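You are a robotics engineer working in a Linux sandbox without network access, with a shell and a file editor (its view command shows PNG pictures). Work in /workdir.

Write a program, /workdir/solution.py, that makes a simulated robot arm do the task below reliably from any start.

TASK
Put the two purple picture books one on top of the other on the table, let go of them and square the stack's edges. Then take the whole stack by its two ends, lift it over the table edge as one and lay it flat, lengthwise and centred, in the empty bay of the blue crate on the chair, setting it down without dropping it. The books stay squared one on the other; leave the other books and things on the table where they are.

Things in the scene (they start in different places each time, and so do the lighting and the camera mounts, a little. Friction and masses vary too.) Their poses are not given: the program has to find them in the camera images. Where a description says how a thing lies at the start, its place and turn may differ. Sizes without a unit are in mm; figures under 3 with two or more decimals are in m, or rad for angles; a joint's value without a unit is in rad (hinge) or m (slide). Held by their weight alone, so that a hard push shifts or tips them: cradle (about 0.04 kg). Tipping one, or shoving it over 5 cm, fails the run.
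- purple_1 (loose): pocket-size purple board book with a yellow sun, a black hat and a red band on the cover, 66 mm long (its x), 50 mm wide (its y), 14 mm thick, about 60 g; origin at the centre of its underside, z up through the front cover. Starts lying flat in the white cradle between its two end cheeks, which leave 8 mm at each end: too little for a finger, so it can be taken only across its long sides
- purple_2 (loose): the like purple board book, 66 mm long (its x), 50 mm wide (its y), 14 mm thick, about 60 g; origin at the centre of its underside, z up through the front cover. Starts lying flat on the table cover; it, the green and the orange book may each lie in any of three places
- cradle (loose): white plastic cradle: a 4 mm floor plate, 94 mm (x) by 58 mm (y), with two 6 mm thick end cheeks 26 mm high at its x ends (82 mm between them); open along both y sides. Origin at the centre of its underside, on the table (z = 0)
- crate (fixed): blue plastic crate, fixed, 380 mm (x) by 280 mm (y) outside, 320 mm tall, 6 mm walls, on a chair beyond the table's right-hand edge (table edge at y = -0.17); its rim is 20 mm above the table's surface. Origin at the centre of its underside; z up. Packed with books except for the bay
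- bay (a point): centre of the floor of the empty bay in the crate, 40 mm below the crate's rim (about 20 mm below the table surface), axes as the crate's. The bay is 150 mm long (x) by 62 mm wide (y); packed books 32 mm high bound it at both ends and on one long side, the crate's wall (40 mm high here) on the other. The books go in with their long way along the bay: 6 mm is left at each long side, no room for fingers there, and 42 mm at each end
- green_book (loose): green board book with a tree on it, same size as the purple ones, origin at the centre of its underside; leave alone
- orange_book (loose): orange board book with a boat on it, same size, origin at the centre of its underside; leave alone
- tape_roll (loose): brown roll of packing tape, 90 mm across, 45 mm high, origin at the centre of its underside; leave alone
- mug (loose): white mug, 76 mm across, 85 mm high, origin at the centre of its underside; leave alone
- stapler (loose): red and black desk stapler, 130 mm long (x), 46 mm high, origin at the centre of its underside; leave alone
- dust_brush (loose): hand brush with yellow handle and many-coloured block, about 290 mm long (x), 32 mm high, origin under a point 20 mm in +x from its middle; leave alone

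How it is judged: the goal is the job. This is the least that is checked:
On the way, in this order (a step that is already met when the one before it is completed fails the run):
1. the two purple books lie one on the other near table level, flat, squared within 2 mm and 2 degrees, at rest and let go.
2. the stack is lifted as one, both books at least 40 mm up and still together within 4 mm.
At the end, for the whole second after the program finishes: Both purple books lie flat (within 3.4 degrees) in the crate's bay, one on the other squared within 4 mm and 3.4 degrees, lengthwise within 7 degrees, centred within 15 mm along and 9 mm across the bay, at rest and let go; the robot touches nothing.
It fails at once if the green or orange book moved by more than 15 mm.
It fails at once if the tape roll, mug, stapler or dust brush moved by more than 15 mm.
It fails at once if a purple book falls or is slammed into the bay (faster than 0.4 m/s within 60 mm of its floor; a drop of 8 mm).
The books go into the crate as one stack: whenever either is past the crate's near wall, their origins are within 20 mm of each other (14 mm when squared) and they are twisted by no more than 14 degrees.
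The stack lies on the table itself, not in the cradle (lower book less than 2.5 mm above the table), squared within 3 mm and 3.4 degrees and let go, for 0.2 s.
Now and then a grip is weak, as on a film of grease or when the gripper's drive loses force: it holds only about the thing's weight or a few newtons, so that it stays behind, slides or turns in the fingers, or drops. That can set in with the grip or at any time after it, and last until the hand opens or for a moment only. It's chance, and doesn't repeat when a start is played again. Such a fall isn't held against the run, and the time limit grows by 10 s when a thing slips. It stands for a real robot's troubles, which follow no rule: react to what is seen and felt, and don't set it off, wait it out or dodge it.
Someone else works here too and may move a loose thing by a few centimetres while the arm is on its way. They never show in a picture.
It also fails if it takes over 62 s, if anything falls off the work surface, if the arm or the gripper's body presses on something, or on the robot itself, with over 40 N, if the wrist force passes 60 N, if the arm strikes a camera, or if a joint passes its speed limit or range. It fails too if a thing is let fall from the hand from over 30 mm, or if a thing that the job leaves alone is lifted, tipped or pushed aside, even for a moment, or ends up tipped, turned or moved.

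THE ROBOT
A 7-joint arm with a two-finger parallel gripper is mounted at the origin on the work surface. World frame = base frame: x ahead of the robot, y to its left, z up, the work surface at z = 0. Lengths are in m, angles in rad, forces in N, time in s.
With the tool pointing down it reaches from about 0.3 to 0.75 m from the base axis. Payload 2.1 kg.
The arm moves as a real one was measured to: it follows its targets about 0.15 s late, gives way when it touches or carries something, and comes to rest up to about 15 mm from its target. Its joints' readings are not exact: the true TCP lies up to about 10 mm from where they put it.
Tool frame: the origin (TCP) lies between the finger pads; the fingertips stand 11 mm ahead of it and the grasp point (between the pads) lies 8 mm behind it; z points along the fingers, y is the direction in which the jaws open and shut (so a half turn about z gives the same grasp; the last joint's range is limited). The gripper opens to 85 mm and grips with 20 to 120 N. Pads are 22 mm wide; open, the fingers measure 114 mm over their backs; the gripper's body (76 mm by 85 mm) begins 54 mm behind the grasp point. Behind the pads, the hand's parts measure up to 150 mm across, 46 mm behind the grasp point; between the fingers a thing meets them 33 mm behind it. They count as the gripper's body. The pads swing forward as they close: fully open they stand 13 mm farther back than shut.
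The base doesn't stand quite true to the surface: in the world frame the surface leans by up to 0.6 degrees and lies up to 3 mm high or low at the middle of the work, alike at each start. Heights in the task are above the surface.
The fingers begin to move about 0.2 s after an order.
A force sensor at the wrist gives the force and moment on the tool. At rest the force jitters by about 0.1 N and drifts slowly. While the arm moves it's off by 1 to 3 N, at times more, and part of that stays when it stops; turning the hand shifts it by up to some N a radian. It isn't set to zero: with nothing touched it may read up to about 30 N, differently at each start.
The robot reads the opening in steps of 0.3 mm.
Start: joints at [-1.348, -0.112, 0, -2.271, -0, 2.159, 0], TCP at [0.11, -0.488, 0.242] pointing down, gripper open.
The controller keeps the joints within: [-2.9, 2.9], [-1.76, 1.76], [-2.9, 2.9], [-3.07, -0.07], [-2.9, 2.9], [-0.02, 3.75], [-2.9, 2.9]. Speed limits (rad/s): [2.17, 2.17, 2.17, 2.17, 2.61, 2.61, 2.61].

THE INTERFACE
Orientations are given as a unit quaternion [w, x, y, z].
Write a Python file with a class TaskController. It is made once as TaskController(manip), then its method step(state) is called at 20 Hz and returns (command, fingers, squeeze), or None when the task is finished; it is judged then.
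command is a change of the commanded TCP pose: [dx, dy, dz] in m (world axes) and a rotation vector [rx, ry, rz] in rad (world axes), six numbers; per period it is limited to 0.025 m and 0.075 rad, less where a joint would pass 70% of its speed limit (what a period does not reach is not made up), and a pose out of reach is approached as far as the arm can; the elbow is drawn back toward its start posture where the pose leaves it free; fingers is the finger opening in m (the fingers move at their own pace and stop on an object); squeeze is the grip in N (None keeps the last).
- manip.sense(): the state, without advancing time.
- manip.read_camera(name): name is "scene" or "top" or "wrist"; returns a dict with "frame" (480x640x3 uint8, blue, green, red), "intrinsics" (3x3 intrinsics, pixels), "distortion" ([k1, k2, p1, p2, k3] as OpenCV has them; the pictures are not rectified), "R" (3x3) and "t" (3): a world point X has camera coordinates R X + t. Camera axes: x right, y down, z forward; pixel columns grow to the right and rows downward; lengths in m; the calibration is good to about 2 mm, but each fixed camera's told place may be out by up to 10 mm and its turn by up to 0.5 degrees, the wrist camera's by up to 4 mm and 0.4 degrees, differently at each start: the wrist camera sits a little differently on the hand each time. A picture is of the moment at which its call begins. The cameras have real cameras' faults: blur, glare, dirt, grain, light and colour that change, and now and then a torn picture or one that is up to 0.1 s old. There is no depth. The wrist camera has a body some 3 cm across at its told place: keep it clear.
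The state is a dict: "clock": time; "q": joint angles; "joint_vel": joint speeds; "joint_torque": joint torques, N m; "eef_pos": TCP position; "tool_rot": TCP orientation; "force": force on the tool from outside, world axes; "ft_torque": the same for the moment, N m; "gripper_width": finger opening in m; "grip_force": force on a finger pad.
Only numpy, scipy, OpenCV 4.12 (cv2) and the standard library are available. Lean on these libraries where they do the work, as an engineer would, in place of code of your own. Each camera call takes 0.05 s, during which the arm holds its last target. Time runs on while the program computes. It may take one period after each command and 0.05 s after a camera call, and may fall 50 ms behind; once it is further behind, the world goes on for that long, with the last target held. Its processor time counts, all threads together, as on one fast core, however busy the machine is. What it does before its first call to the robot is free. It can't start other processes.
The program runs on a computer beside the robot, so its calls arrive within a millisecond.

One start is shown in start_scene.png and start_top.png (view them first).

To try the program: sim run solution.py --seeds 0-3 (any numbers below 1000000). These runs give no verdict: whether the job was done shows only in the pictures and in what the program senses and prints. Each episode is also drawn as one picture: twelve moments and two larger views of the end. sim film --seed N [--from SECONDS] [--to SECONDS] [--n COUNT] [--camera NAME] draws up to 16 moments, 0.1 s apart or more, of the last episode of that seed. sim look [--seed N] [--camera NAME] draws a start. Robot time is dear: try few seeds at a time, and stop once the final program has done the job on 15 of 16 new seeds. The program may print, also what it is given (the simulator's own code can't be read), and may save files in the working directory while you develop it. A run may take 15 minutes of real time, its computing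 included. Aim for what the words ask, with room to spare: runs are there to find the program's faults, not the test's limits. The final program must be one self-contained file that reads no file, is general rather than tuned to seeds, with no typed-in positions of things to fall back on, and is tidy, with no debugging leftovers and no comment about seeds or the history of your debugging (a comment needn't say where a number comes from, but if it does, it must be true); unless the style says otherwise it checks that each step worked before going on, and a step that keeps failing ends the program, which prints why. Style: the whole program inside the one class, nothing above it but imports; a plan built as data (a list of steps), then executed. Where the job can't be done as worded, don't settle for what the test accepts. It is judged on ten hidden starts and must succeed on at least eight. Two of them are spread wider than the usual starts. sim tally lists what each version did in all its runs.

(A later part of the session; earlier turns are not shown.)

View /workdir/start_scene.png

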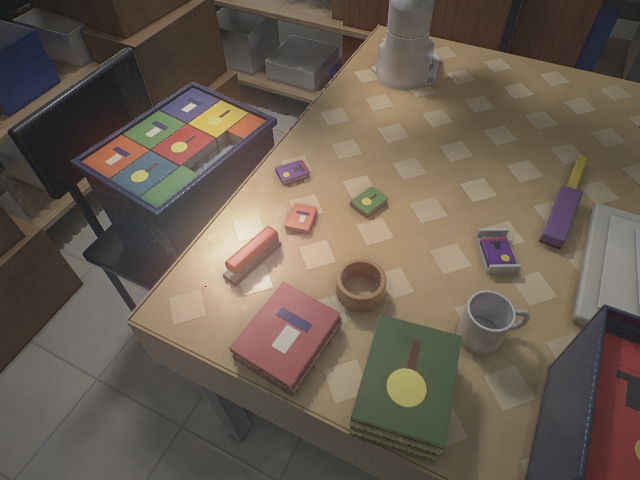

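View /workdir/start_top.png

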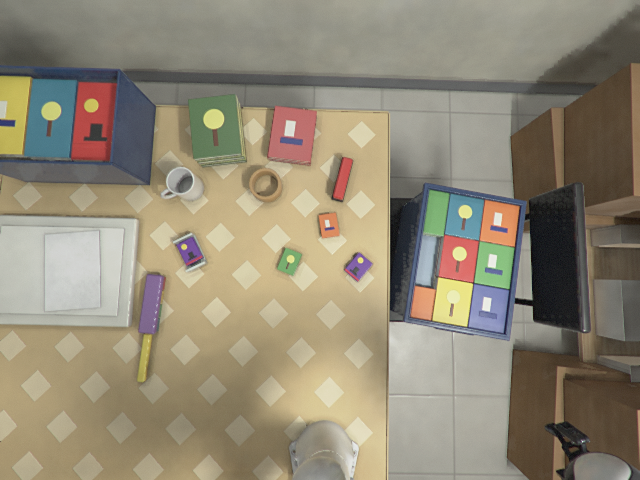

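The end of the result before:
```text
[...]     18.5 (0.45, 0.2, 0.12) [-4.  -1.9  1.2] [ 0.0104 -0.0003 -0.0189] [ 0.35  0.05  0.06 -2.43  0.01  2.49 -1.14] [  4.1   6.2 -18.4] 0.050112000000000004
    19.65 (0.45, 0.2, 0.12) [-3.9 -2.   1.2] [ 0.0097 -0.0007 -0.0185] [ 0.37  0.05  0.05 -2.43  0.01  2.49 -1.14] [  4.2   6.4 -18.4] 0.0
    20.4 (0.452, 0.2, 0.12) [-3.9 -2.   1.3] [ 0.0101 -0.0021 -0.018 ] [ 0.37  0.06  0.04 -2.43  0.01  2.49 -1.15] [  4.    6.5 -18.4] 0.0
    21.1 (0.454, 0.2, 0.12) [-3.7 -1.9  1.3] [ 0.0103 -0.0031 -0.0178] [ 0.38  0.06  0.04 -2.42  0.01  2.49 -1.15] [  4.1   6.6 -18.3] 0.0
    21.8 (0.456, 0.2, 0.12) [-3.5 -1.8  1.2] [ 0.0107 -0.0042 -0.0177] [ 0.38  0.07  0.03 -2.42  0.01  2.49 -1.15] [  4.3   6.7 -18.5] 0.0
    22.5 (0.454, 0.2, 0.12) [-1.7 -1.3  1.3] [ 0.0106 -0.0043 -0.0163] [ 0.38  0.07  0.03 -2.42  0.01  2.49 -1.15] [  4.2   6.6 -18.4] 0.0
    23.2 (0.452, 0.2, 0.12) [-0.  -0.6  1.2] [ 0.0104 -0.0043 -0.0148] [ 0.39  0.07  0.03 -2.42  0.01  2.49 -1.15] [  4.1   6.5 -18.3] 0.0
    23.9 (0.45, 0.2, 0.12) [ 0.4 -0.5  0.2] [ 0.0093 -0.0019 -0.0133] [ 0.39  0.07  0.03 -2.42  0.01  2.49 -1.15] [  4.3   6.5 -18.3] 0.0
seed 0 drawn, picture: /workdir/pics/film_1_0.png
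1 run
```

```bash
cd /workdir; python3 -c "
import cv2,numpy as np,pickle
log,pics=pickle.load(open('d/probe.pkl','rb'))
I=[c['frame'] for n,s,c in pics if n=='wrist'][1:]
cv2.imwrite('m.png',np.vstack([np.hstack(I[0:3]),np.hstack(I[3:6]),np.hstack(I[6:9])]))
from scipy.spatial.transform import Rotation as Ro
for n,s,c in pics:
  if n=='wrist':
    R=Ro.from_quat(s['tool_rot'],scalar_first=True).as_matrix(); print(s['clock'],R.T@(-c['R'].T@c['t']-s['eef_pos']),Ro.from_matrix(R.T@c['R'].T).as_rotvec())
for s,p,R in log[100:165]+log[370:385]: print(round(s['clock'],2),np.round(p*1000,1),np.round((s['eef_pos']-p)*1000,1),np.round(s['force'],1),np.round((Ro.from_quat(s['tool_rot'],scalar_first=True)*R.inv()).as_rotvec(),3),s['gripper_width'],s['grip_force'])
print([round(s['gripper_width']*1000,1) for s,p,R in log[295:365]])
"; python3 -c "import matplotlib"
```

View /workdir/m.png

```text
0.1 [-0.07227679  0.01896119 -0.1325378 ] [-0.22922717  0.22677048 -1.55861366]
2.75 [-0.07227345  0.01895694 -0.13254659] [-0.22924803  0.22679611 -1.55859825]
5.4 [-0.07228872  0.01897948 -0.13254671] [-0.2292587   0.22675323 -1.55858266]
8.05 [-0.07228508  0.01894627 -0.13254295] [-0.22922083  0.2267683  -1.55863225]
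10.7 [-0.07228099  0.01896443 -0.13252928] [-0.22928914  0.2267296  -1.55862516]
13.35 [-0.07227504  0.01895209 -0.1325459 ] [-0.22924124  0.22678044 -1.55861674]
16.1 [-0.07229441  0.01895383 -0.13253281] [-0.22921043  0.2267678  -1.55860554]
17.35 [-0.07226202  0.01895207 -0.13254267] [-0.22922953  0.22676225 -1.55864252]
18.5 [-0.0722589   0.01896793 -0.13256462] [-0.22930397  0.22673531 -1.55863744]
19.65 [-0.0722769   0.01895259 -0.13252439] [-0.22916845  0.22677969 -1.558653  ]
5.3 [ 420. -300.  120.] [-2.1  3.2  1.6] [  3.    9.6 -18.4] [ 0.017  0.007 -0.018] 0.08496000000000001 0.0
5.35 [ 420. -300.  120.] [-2.2  3.2  1.6] [  3.    9.8 -18.1] [ 0.017  0.007 -0.018] 0.08496000000000001 0.0
5.4 [ 420. -300.  120.] [-2.2  3.2  1.6] [  2.8   9.8 -18.5] [ 0.017  0.007 -0.018] 0.08496000000000001 0.0
5.6 [ 420. -300.  120.] [-2.2  3.1  1.5] [  2.8   9.4 -18.4] [ 0.016  0.008 -0.013] 0.08496000000000001 0.0
5.65 [ 420. -300.  120.] [-2.2  3.1  1.5] [  2.8   9.7 -18.2] [0.016 0.008 0.002] 0.08496000000000001 0.0
5.7 [ 420. -300.  120.] [-2.3  3.   1.5] [  2.9   9.7 -18.2] [0.016 0.007 0.026] 0.08496000000000001 0.0
5.75 [ 420. -300.  120.] [-2.4  2.8  1.5] [  3.1   9.5 -18.3] [0.016 0.007 0.058] 0.08496000000000001 0.0
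5.8 [ 420. -300.  120.] [-2.7  2.4  1.5] [  3.3   9.6 -18.2] [0.016 0.007 0.093] 0.08496000000000001 0.0
5.85 [ 420. -300.  120.] [-3.   2.   1.5] [  3.1   9.4 -18.5] [0.016 0.007 0.126] 0.08496000000000001 0.0
5.9 [ 420. -300.  120.] [-3.2  1.7  1.4] [  3.    8.6 -17.7] [0.016 0.007 0.156] 0.08496000000000001 0.0
5.95 [ 420. -300.  120.] [-3.3  1.5  1.4] [  4.    9.7 -17.8] [0.015 0.007 0.183] 0.08496000000000001 0.0
6.0 [ 420. -300.  120.] [-3.3  1.4  1.4] [  4.   10.4 -17.6] [0.015 0.007 0.208] 0.08496000000000001 0.0
6.05 [ 420. -300.  120.] [-3.2  1.5  1.4] [  3.2  10.  -18.1] [0.015 0.008 0.23 ] 0.08496000000000001 0.0
6.1 [ 420. -300.  120.] [-3.2  1.6  1.3] [  3.6  10.7 -17.8] [0.014 0.008 0.25 ] 0.08496000000000001 0.0
6.15 [ 420. -300.  120.] [-3.2  1.6  1.3] [  2.9  10.5 -17.6] [0.014 0.008 0.266] 0.08496000000000001 0.0
6.2 [ 420. -300.  120.] [-3.1  1.7  1.3] [  3.1  10.2 -17.8] [0.013 0.009 0.28 ] 0.08496000000000001 0.0
6.25 [ 420. -300.  120.] [-3.2  1.6  1.3] [  2.6   9.9 -18. ] [0.013 0.009 0.292] 0.08496000000000001 0.0
6.3 [ 420. -300.  120.] [-3.2  1.6  1.2] [  2.6   9.2 -18.1] [0.012 0.01  0.301] 0.08496000000000001 0.0
6.35 [ 420. -300.  120.] [-3.3  1.5  1.2] [  3.2  10.2 -17.5] [0.012 0.01  0.308] 0.08496000000000001 0.0
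6.4 [ 420. -300.  120.] [-3.3  1.4  1.2] [  3.6  10.8 -19.1] [0.011 0.011 0.313] 0.08496000000000001 0.0
6.45 [ 420. -300.  120.] [-3.4  1.3  1.2] [  4.   11.2 -18.6] [0.011 0.011 0.316] 0.08496000000000001 0.0
6.5 [ 420. -300.  120.] [-3.5  1.3  1.1] [  2.8  10.4 -18.9] [0.01  0.012 0.316] 0.08496000000000001 0.0
6.55 [ 420. -300.  120.] [-3.5  1.2  1.1] [  3.    9.7 -18.7] [0.01  0.012 0.314] 0.08496000000000001 0.0
6.6 [ 420. -300.  120.] [-3.5  1.2  1.1] [  4.   10.3 -18.7] [0.009 0.013 0.308] 0.08496000000000001 0.0
6.65 [ 420. -300.  120.] [-3.6  1.1  1.1] [  5.7  10.6 -18.5] [0.009 0.013 0.298] 0.08496000000000001 0.0
6.7 [ 420. -300.  120.] [-3.7  1.1  1.1] [  6.6  10.8 -17.4] [0.008 0.014 0.286] 0.08496000000000001 0.0
6.75 [ 420. -300.  120.] [-3.7  1.   1.1] [  5.1  10.6 -18.1] [0.008 0.014 0.271] 0.08496000000000001 0.0
6.8 [ 420. -300.  120.] [-3.7  1.   1.1] [  4.9  10.5 -18.7] [0.007 0.015 0.253] 0.08496000000000001 0.0
6.85 [ 420. -300.  120.] [-3.8  0.9  1.1] [  6.5  10.8 -17.4] [0.007 0.015 0.232] 0.08496000000000001 0.0
6.9 [ 420. -300.  120.] [-3.8  0.9  1.1] [  5.   10.9 -16.9] [0.006 0.016 0.208] 0.08496000000000001 0.0
6.95 [ 420. -300.  120.] [-3.8  0.9  1.1] [  5.3  11.  -17.8] [0.006 0.016 0.182] 0.08496000000000001 0.0
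7.0 [ 420. -300.  120.] [-3.8  0.8  1.1] [  5.7  11.1 -18. ] [0.005 0.016 0.152] 0.08496000000000001 0.0
7.05 [ 420. -300.  120.] [-3.9  0.8  1.1] [  5.8  10.4 -17.8] [0.005 0.017 0.121] 0.08496000000000001 0.0
7.1 [ 420. -300.  120.] [-3.9  0.8  1.1] [  6.1  11.3 -17.8] [0.004 0.017 0.091] 0.08496000000000001 0.0
7.15 [ 420. -300.  120.] [-3.9  0.7  1.1] [  6.2  11.4 -17.7] [0.004 0.017 0.07 ] 0.08496000000000001 0.0
7.2 [ 420. -300.  120.] [-3.9  0.7  1.1] [  5.8  11.1 -18.3] [0.004 0.017 0.056] 0.08496000000000001 0.0
7.25 [ 420. -300.  120.] [-3.9  0.7  1.1] [  5.9  11.2 -18.8] [0.004 0.017 0.048] 0.08496000000000001 0.0
7.3 [ 420. -300.  120.] [-4.   0.6  1.1] [  6.1  10.9 -18.5] [0.003 0.017 0.042] 0.08496000000000001 0.0
7.35 [ 420. -300.  120.] [-4.   0.6  1.1] [  6.3  10.9 -18.2] [0.003 0.017 0.038] 0.08496000000000001 0.0
7.4 [ 420. -300.  120.] [-4.   0.6  1.1] [  6.1  10.9 -18.2] [0.003 0.017 0.036] 0.08496000000000001 0.0
7.45 [ 420. -300.  120.] [-4.   0.6  1. ] [  6.1  10.9 -18.4] [0.004 0.017 0.035] 0.08496000000000001 0.0
7.5 [ 420. -300.  120.] [-4.   0.6  1.1] [  6.2  10.7 -18.4] [0.003 0.017 0.034] 0.08496000000000001 0.0
7.55 [ 420. -300.  120.] [-4.   0.6  1.1] [  6.2  10.9 -18.4] [0.003 0.017 0.033] 0.08496000000000001 0.0
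7.6 [ 420. -300.  120.] [-4.   0.6  1.1] [  6.1  10.8 -18.4] [0.003 0.017 0.033] 0.08496000000000001 0.0
7.65 [ 420. -300.  120.] [-4.   0.6  1.1] [  6.2  10.8 -18.4] [0.003 0.017 0.032] 0.08496000000000001 0.0
7.7 [ 420. -300.  120.] [-4.   0.6  1.1] [  6.1  10.9 -18.4] [0.003 0.017 0.032] 0.08496000000000001 0.0
7.75 [ 420. -300.  120.] [-4.   0.6  1.1] [  6.1  10.9 -18.5] [0.003 0.017 0.032] 0.08496000000000001 0.0
7.8 [ 420. -300.  120.] [-4.   0.6  1.1] [  6.3  11.  -18.5] [0.003 0.017 0.032] 0.08496000000000001 0.0
7.85 [ 420. -300.  120.] [-4.   0.6  1.1] [  6.2  10.8 -18.5] [0.003 0.017 0.032] 0.08496000000000001 0.0
7.9 [ 420. -300.  120.] [-4.   0.6  1.1] [  6.2  11.  -18.5] [0.003 0.017 0.032] 0.08496000000000001 0.0
7.95 [ 420. -300.  120.] [-4.   0.6  1.1] [  6.3  10.9 -18.5] [0.003 0.017 0.032] 0.08496000000000001 0.0
8.0 [ 420. -300.  120.] [-4.   0.6  1.1] [  6.2  11.  -18.5] [0.003 0.017 0.032] 0.08496000000000001 0.0
8.05 [ 420. -300.  120.] [-4.   0.6  1.1] [  6.3  11.  -18.6] [0.003 0.017 0.032] 0.08496000000000001 0.0
8.25 [ 420.1 -299.   120.3] [-4.1 -0.4  0.8] [  6.3  10.8 -18.4] [0.003 0.017 0.032] 0.08496000000000001 0.0
8.3 [ 420.4 -296.2  121. ] [-4.4 -3.2  0. ] [  6.3  10.9 -18.6] [0.003 0.017 0.032] 0.08496000000000001 0.0
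8.35 [ 420.8 -291.6  122.2] [-4.8 -7.7 -1.2] [  5.8  10.4 -18.2] [0.003 0.017 0.031] 0.08496000000000001 0.0
8.4 [ 421.5 -285.4  123.9] [ -5.1 -13.4  -2.8] [  5.8  10.  -18. ] [0.003 0.017 0.031] 0.08496000000000001 0.0
8.45 [ 422.2 -277.8  125.9] [ -5.1 -19.6  -5.1] [  4.9   9.8 -17.9] [0.004 0.018 0.031] 0.08496000000000001 0.0
8.5 [ 423.1 -268.8  128.3] [ -4.7 -25.6  -7.9] [  5.5   9.6 -18.4] [0.004 0.018 0.031] 0.08496000000000001 0.0
8.55 [ 424.1 -258.6  131. ] [ -3.6 -30.7 -10.9] [  6.    8.8 -19.1] [0.005 0.019 0.031] 0.08496000000000001 0.0
8.6 [ 425.3 -247.4  134. ] [ -2.1 -34.7 -13.8] [  6.2   8.7 -19.7] [0.006 0.02  0.032] 0.08496000000000001 0.0
8.65 [ 426.5 -235.2  137.3] [ -0.4 -37.9 -16. ] [  5.9   7.1 -20.5] [0.006 0.02  0.034] 0.08496000000000001 0.0
8.7 [ 427.8 -222.2  140.7] [  1.4 -40.3 -17.5] [  6.    8.5 -18.5] [0.006 0.018 0.035] 0.08496000000000001 0.0
8.75 [ 429.1 -208.6  144.4] [  3.2 -42.2 -18.4] [  7.9  10.5 -18.2] [0.004 0.016 0.037] 0.08496000000000001 0.0
8.8 [ 430.6 -194.4  148.2] [  4.7 -43.7 -18.7] [  7.1  10.7 -19.4] [0.002 0.012 0.038] 0.08496000000000001 0.0
19.65 [450. 200. 120.] [-3.9 -2.   1.2] [  4.2   6.4 -18.4] [ 0.01  -0.001 -0.018] 0.0 0.0
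19.75 [451. 200. 120.] [-4.9 -2.   1.2] [  4.2   6.4 -18.6] [ 0.01  -0.001 -0.018] 0.0 0.0
19.8 [452. 200. 120.] [-5.9 -2.   1.2] [  4.1   6.7 -18.5] [ 0.01  -0.001 -0.018] 0.0 0.0
19.85 [452. 200. 120.] [-5.7 -2.   1.3] [  3.8   6.3 -18.8] [ 0.01  -0.001 -0.018] 0.0 0.0
19.9 [452. 200. 120.] [-5.2 -2.   1.5] [  3.5   6.3 -18.4] [ 0.01  -0.002 -0.018] 0.0 0.0
19.95 [452. 200. 120.] [-4.6 -2.1  1.7] [  4.1   6.1 -18.1] [ 0.01  -0.002 -0.019] 0.0 0.0
20.0 [452. 200. 120.] [-4.1 -2.1  1.8] [  4.4   6.5 -18.3] [ 0.01  -0.003 -0.018] 0.0 0.0
20.05 [452. 200. 120.] [-3.9 -2.2  1.7] [  4.1   6.4 -18.5] [ 0.01  -0.003 -0.019] 0.0 0.0
20.1 [452. 200. 120.] [-3.8 -2.2  1.6] [  4.2   6.4 -18.4] [ 0.01  -0.002 -0.018] 0.0 0.0
20.15 [452. 200. 120.] [-3.8 -2.2  1.5] [  4.3   6.3 -18.2] [ 0.01  -0.002 -0.018] 0.0 0.0
20.2 [452. 200. 120.] [-3.8 -2.1  1.4] [  4.2   6.4 -18.2] [ 0.01  -0.002 -0.018] 0.0 0.0
20.25 [452. 200. 120.] [-3.9 -2.   1.3] [  4.1   6.6 -18.4] [ 0.01  -0.002 -0.018] 0.0 0.0
20.3 [452. 200. 120.] [-3.9 -2.   1.3] [  4.1   6.5 -18.2] [ 0.01  -0.002 -0.018] 0.0 0.0
20.35 [452. 200. 120.] [-3.9 -2.   1.3] [  4.1   6.6 -18.4] [ 0.01  -0.002 -0.018] 0.0 0.0
20.4 [452. 200. 120.] [-3.9 -2.   1.3] [  4.    6.5 -18.4] [ 0.01  -0.002 -0.018] 0.0 0.0
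[85.0, 85.0, 85.0, 85.0, 85.0, 85.0, 85.0, 85.0, 85.0, 85.0, 85.0, 85.0, 85.0, 85.0, 79.5, 72.9, 66.8, 66.0, 66.0, 66.0, 66.0, 66.0, 66.0, 66.0, 66.0, 66.0, 66.0, 66.0, 66.0, 66.0, 66.0, 66.0, 66.0, 66.0, 66.0, 66.0, 60.2, 53.0, 50.1, 50.1, 50.1, 50.1, 50.1, 50.1, 50.1, 50.1, 50.1, 50.1, 50.1, 50.1, 50.1, 50.1, 50.1, 50.1, 50.1, 50.1, 50.1, 50.1, 44.1, 36.9, 29.4, 21.6, 14.1, 6.6, 0.6, 0.0, 0.0, 0.0, 0.0, 0.0]
Traceback (most recent call last):
  File "<string>", line 1, in <module>
    import matplotlib
ModuleNotFoundError: No module named 'matplotlib'
```

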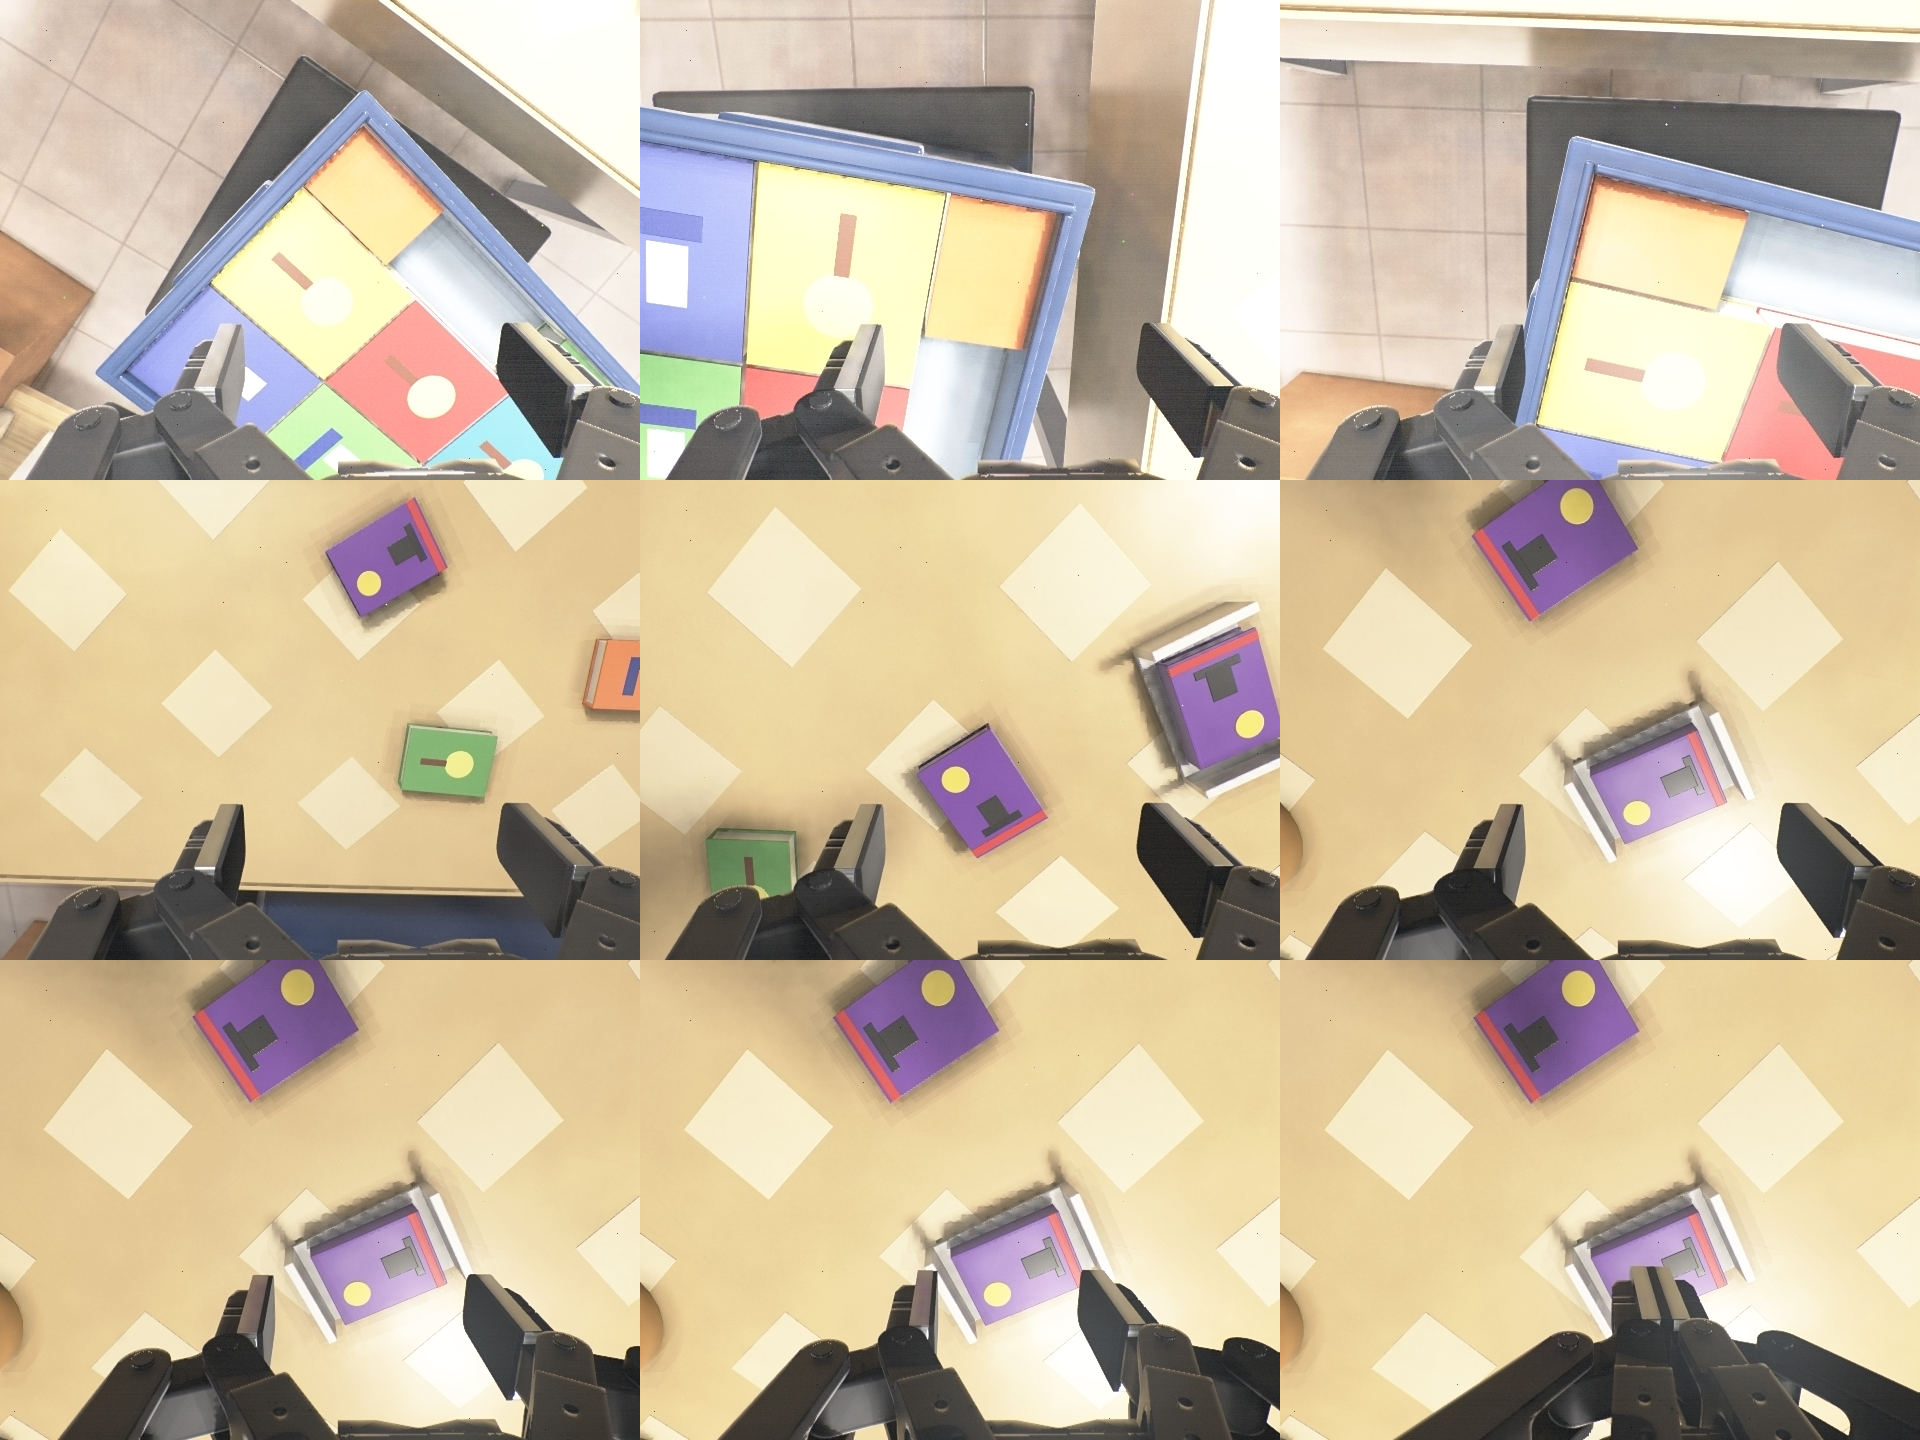

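```bash
cd /workdir; cat > u.py <<'E'
import cv2,numpy as np,pickle
def proj(c,P):
    X=P.reshape(-1,3)@c['R'].T+c['t']
    return cv2.projectPoints(X,np.zeros(3),np.zeros(3),c['intrinsics'],c['distortion'])[0].reshape(P.shape[:-1]+(2,))
def ortho(c,x,y,z,yaw,w,h,res):
    u,v=np.meshgrid((np.arange(w)-w/2+.5)*res,-(np.arange(h)-h/2+.5)*res)
    P=np.stack([x+u*np.cos(yaw)-v*np.sin(yaw),y+u*np.sin(yaw)+v*np.cos(yaw),u*0+z],-1)
    return cv2.remap(c['frame'],proj(c,P).astype(np.float32),None,cv2.INTER_CUBIC)
def back(c,px,z):
    n=cv2.undistortPoints(np.array(px,float).reshape(-1,1,2),c['intrinsics'],c['distortion']).reshape(-1,2)
    d=np.c_[n,np.ones(len(n))]@c['R']; o=-c['R'].T@c['t']
    return o+d*((z-o[2])/d[:,2:])
E
python3 -c "
from u import *
log,pics=pickle.load(open('d/probe.pkl','rb'))
W=[c for n,s,c in pics if n=='wrist'];T=[c for n,s,c in pics if n=='top']
print(back(T[0],[(435,166),(540,182),(520,322),(410,302),(434,240)],.02))
a=ortho(T[0],.47,-.37,.02,-.19,920,720,.0005); b=ortho(W[1],.47,-.37,.02,-.19,920,720,.0005);c=ortho(W[2],.47,-.37,.02,-.19,920,720,.0005);d=ortho(W[3],.47,-.37,.02,-.19,920,720,.0005)
cv2.imwrite('m.png',np.vstack([np.hstack([a,b]),np.hstack([c,d])]))
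p=back(W[5],[(279,289),(349,245),(407,336),(337,377)],.014);print(p,np.linalg.norm(p-np.roll(p,1,0),axis=1))
m=p.mean(0);d=p[0]+p[1]-p[2]-p[3];yaw=np.arctan2(d[1],d[0]);print(m,yaw)
cv2.imwrite('m2.png',np.hstack([ortho(W[5],m[0],m[1],.014,yaw,900,800,.0001),ortho(W[6],m[0],m[1],.014,yaw,900,800,.0001)]))
"
for s in $(seq 6 25); do sim look --seed $s --camera top; done | tail -1
python3 -c "
import cv2,numpy as np
I=[cv2.imread(f'pics/look_{i}.png')[60:400,90:590] for i in range(9,29)]
cv2.imwrite('m3.png',np.vstack([np.hstack(I[i:i+4]) for i in range(0,20,4)]))"
```

View /workdir/m.png

View /workdir/m2.png

View /workdir/m3.png

```text
[[ 0.76650419 -0.30477207  0.02      ]
 [ 0.71892106 -0.60223111  0.02      ]
 [ 0.33039352 -0.52346057  0.02      ]
 [ 0.38857273 -0.22234688  0.02      ]
 [ 0.55745359 -0.29412224  0.02      ]]
[[0.46990494 0.06064109 0.014     ]
 [0.44360763 0.10205939 0.014     ]
 [0.50279752 0.13792826 0.014     ]
 [0.53059689 0.0947493  0.014     ]] [0.06961956 0.04906143 0.06920996 0.05135395]
[0.48672675 0.09884451 0.014     ] -2.613231985563362
picture: /workdir/pics/look_28.png
```

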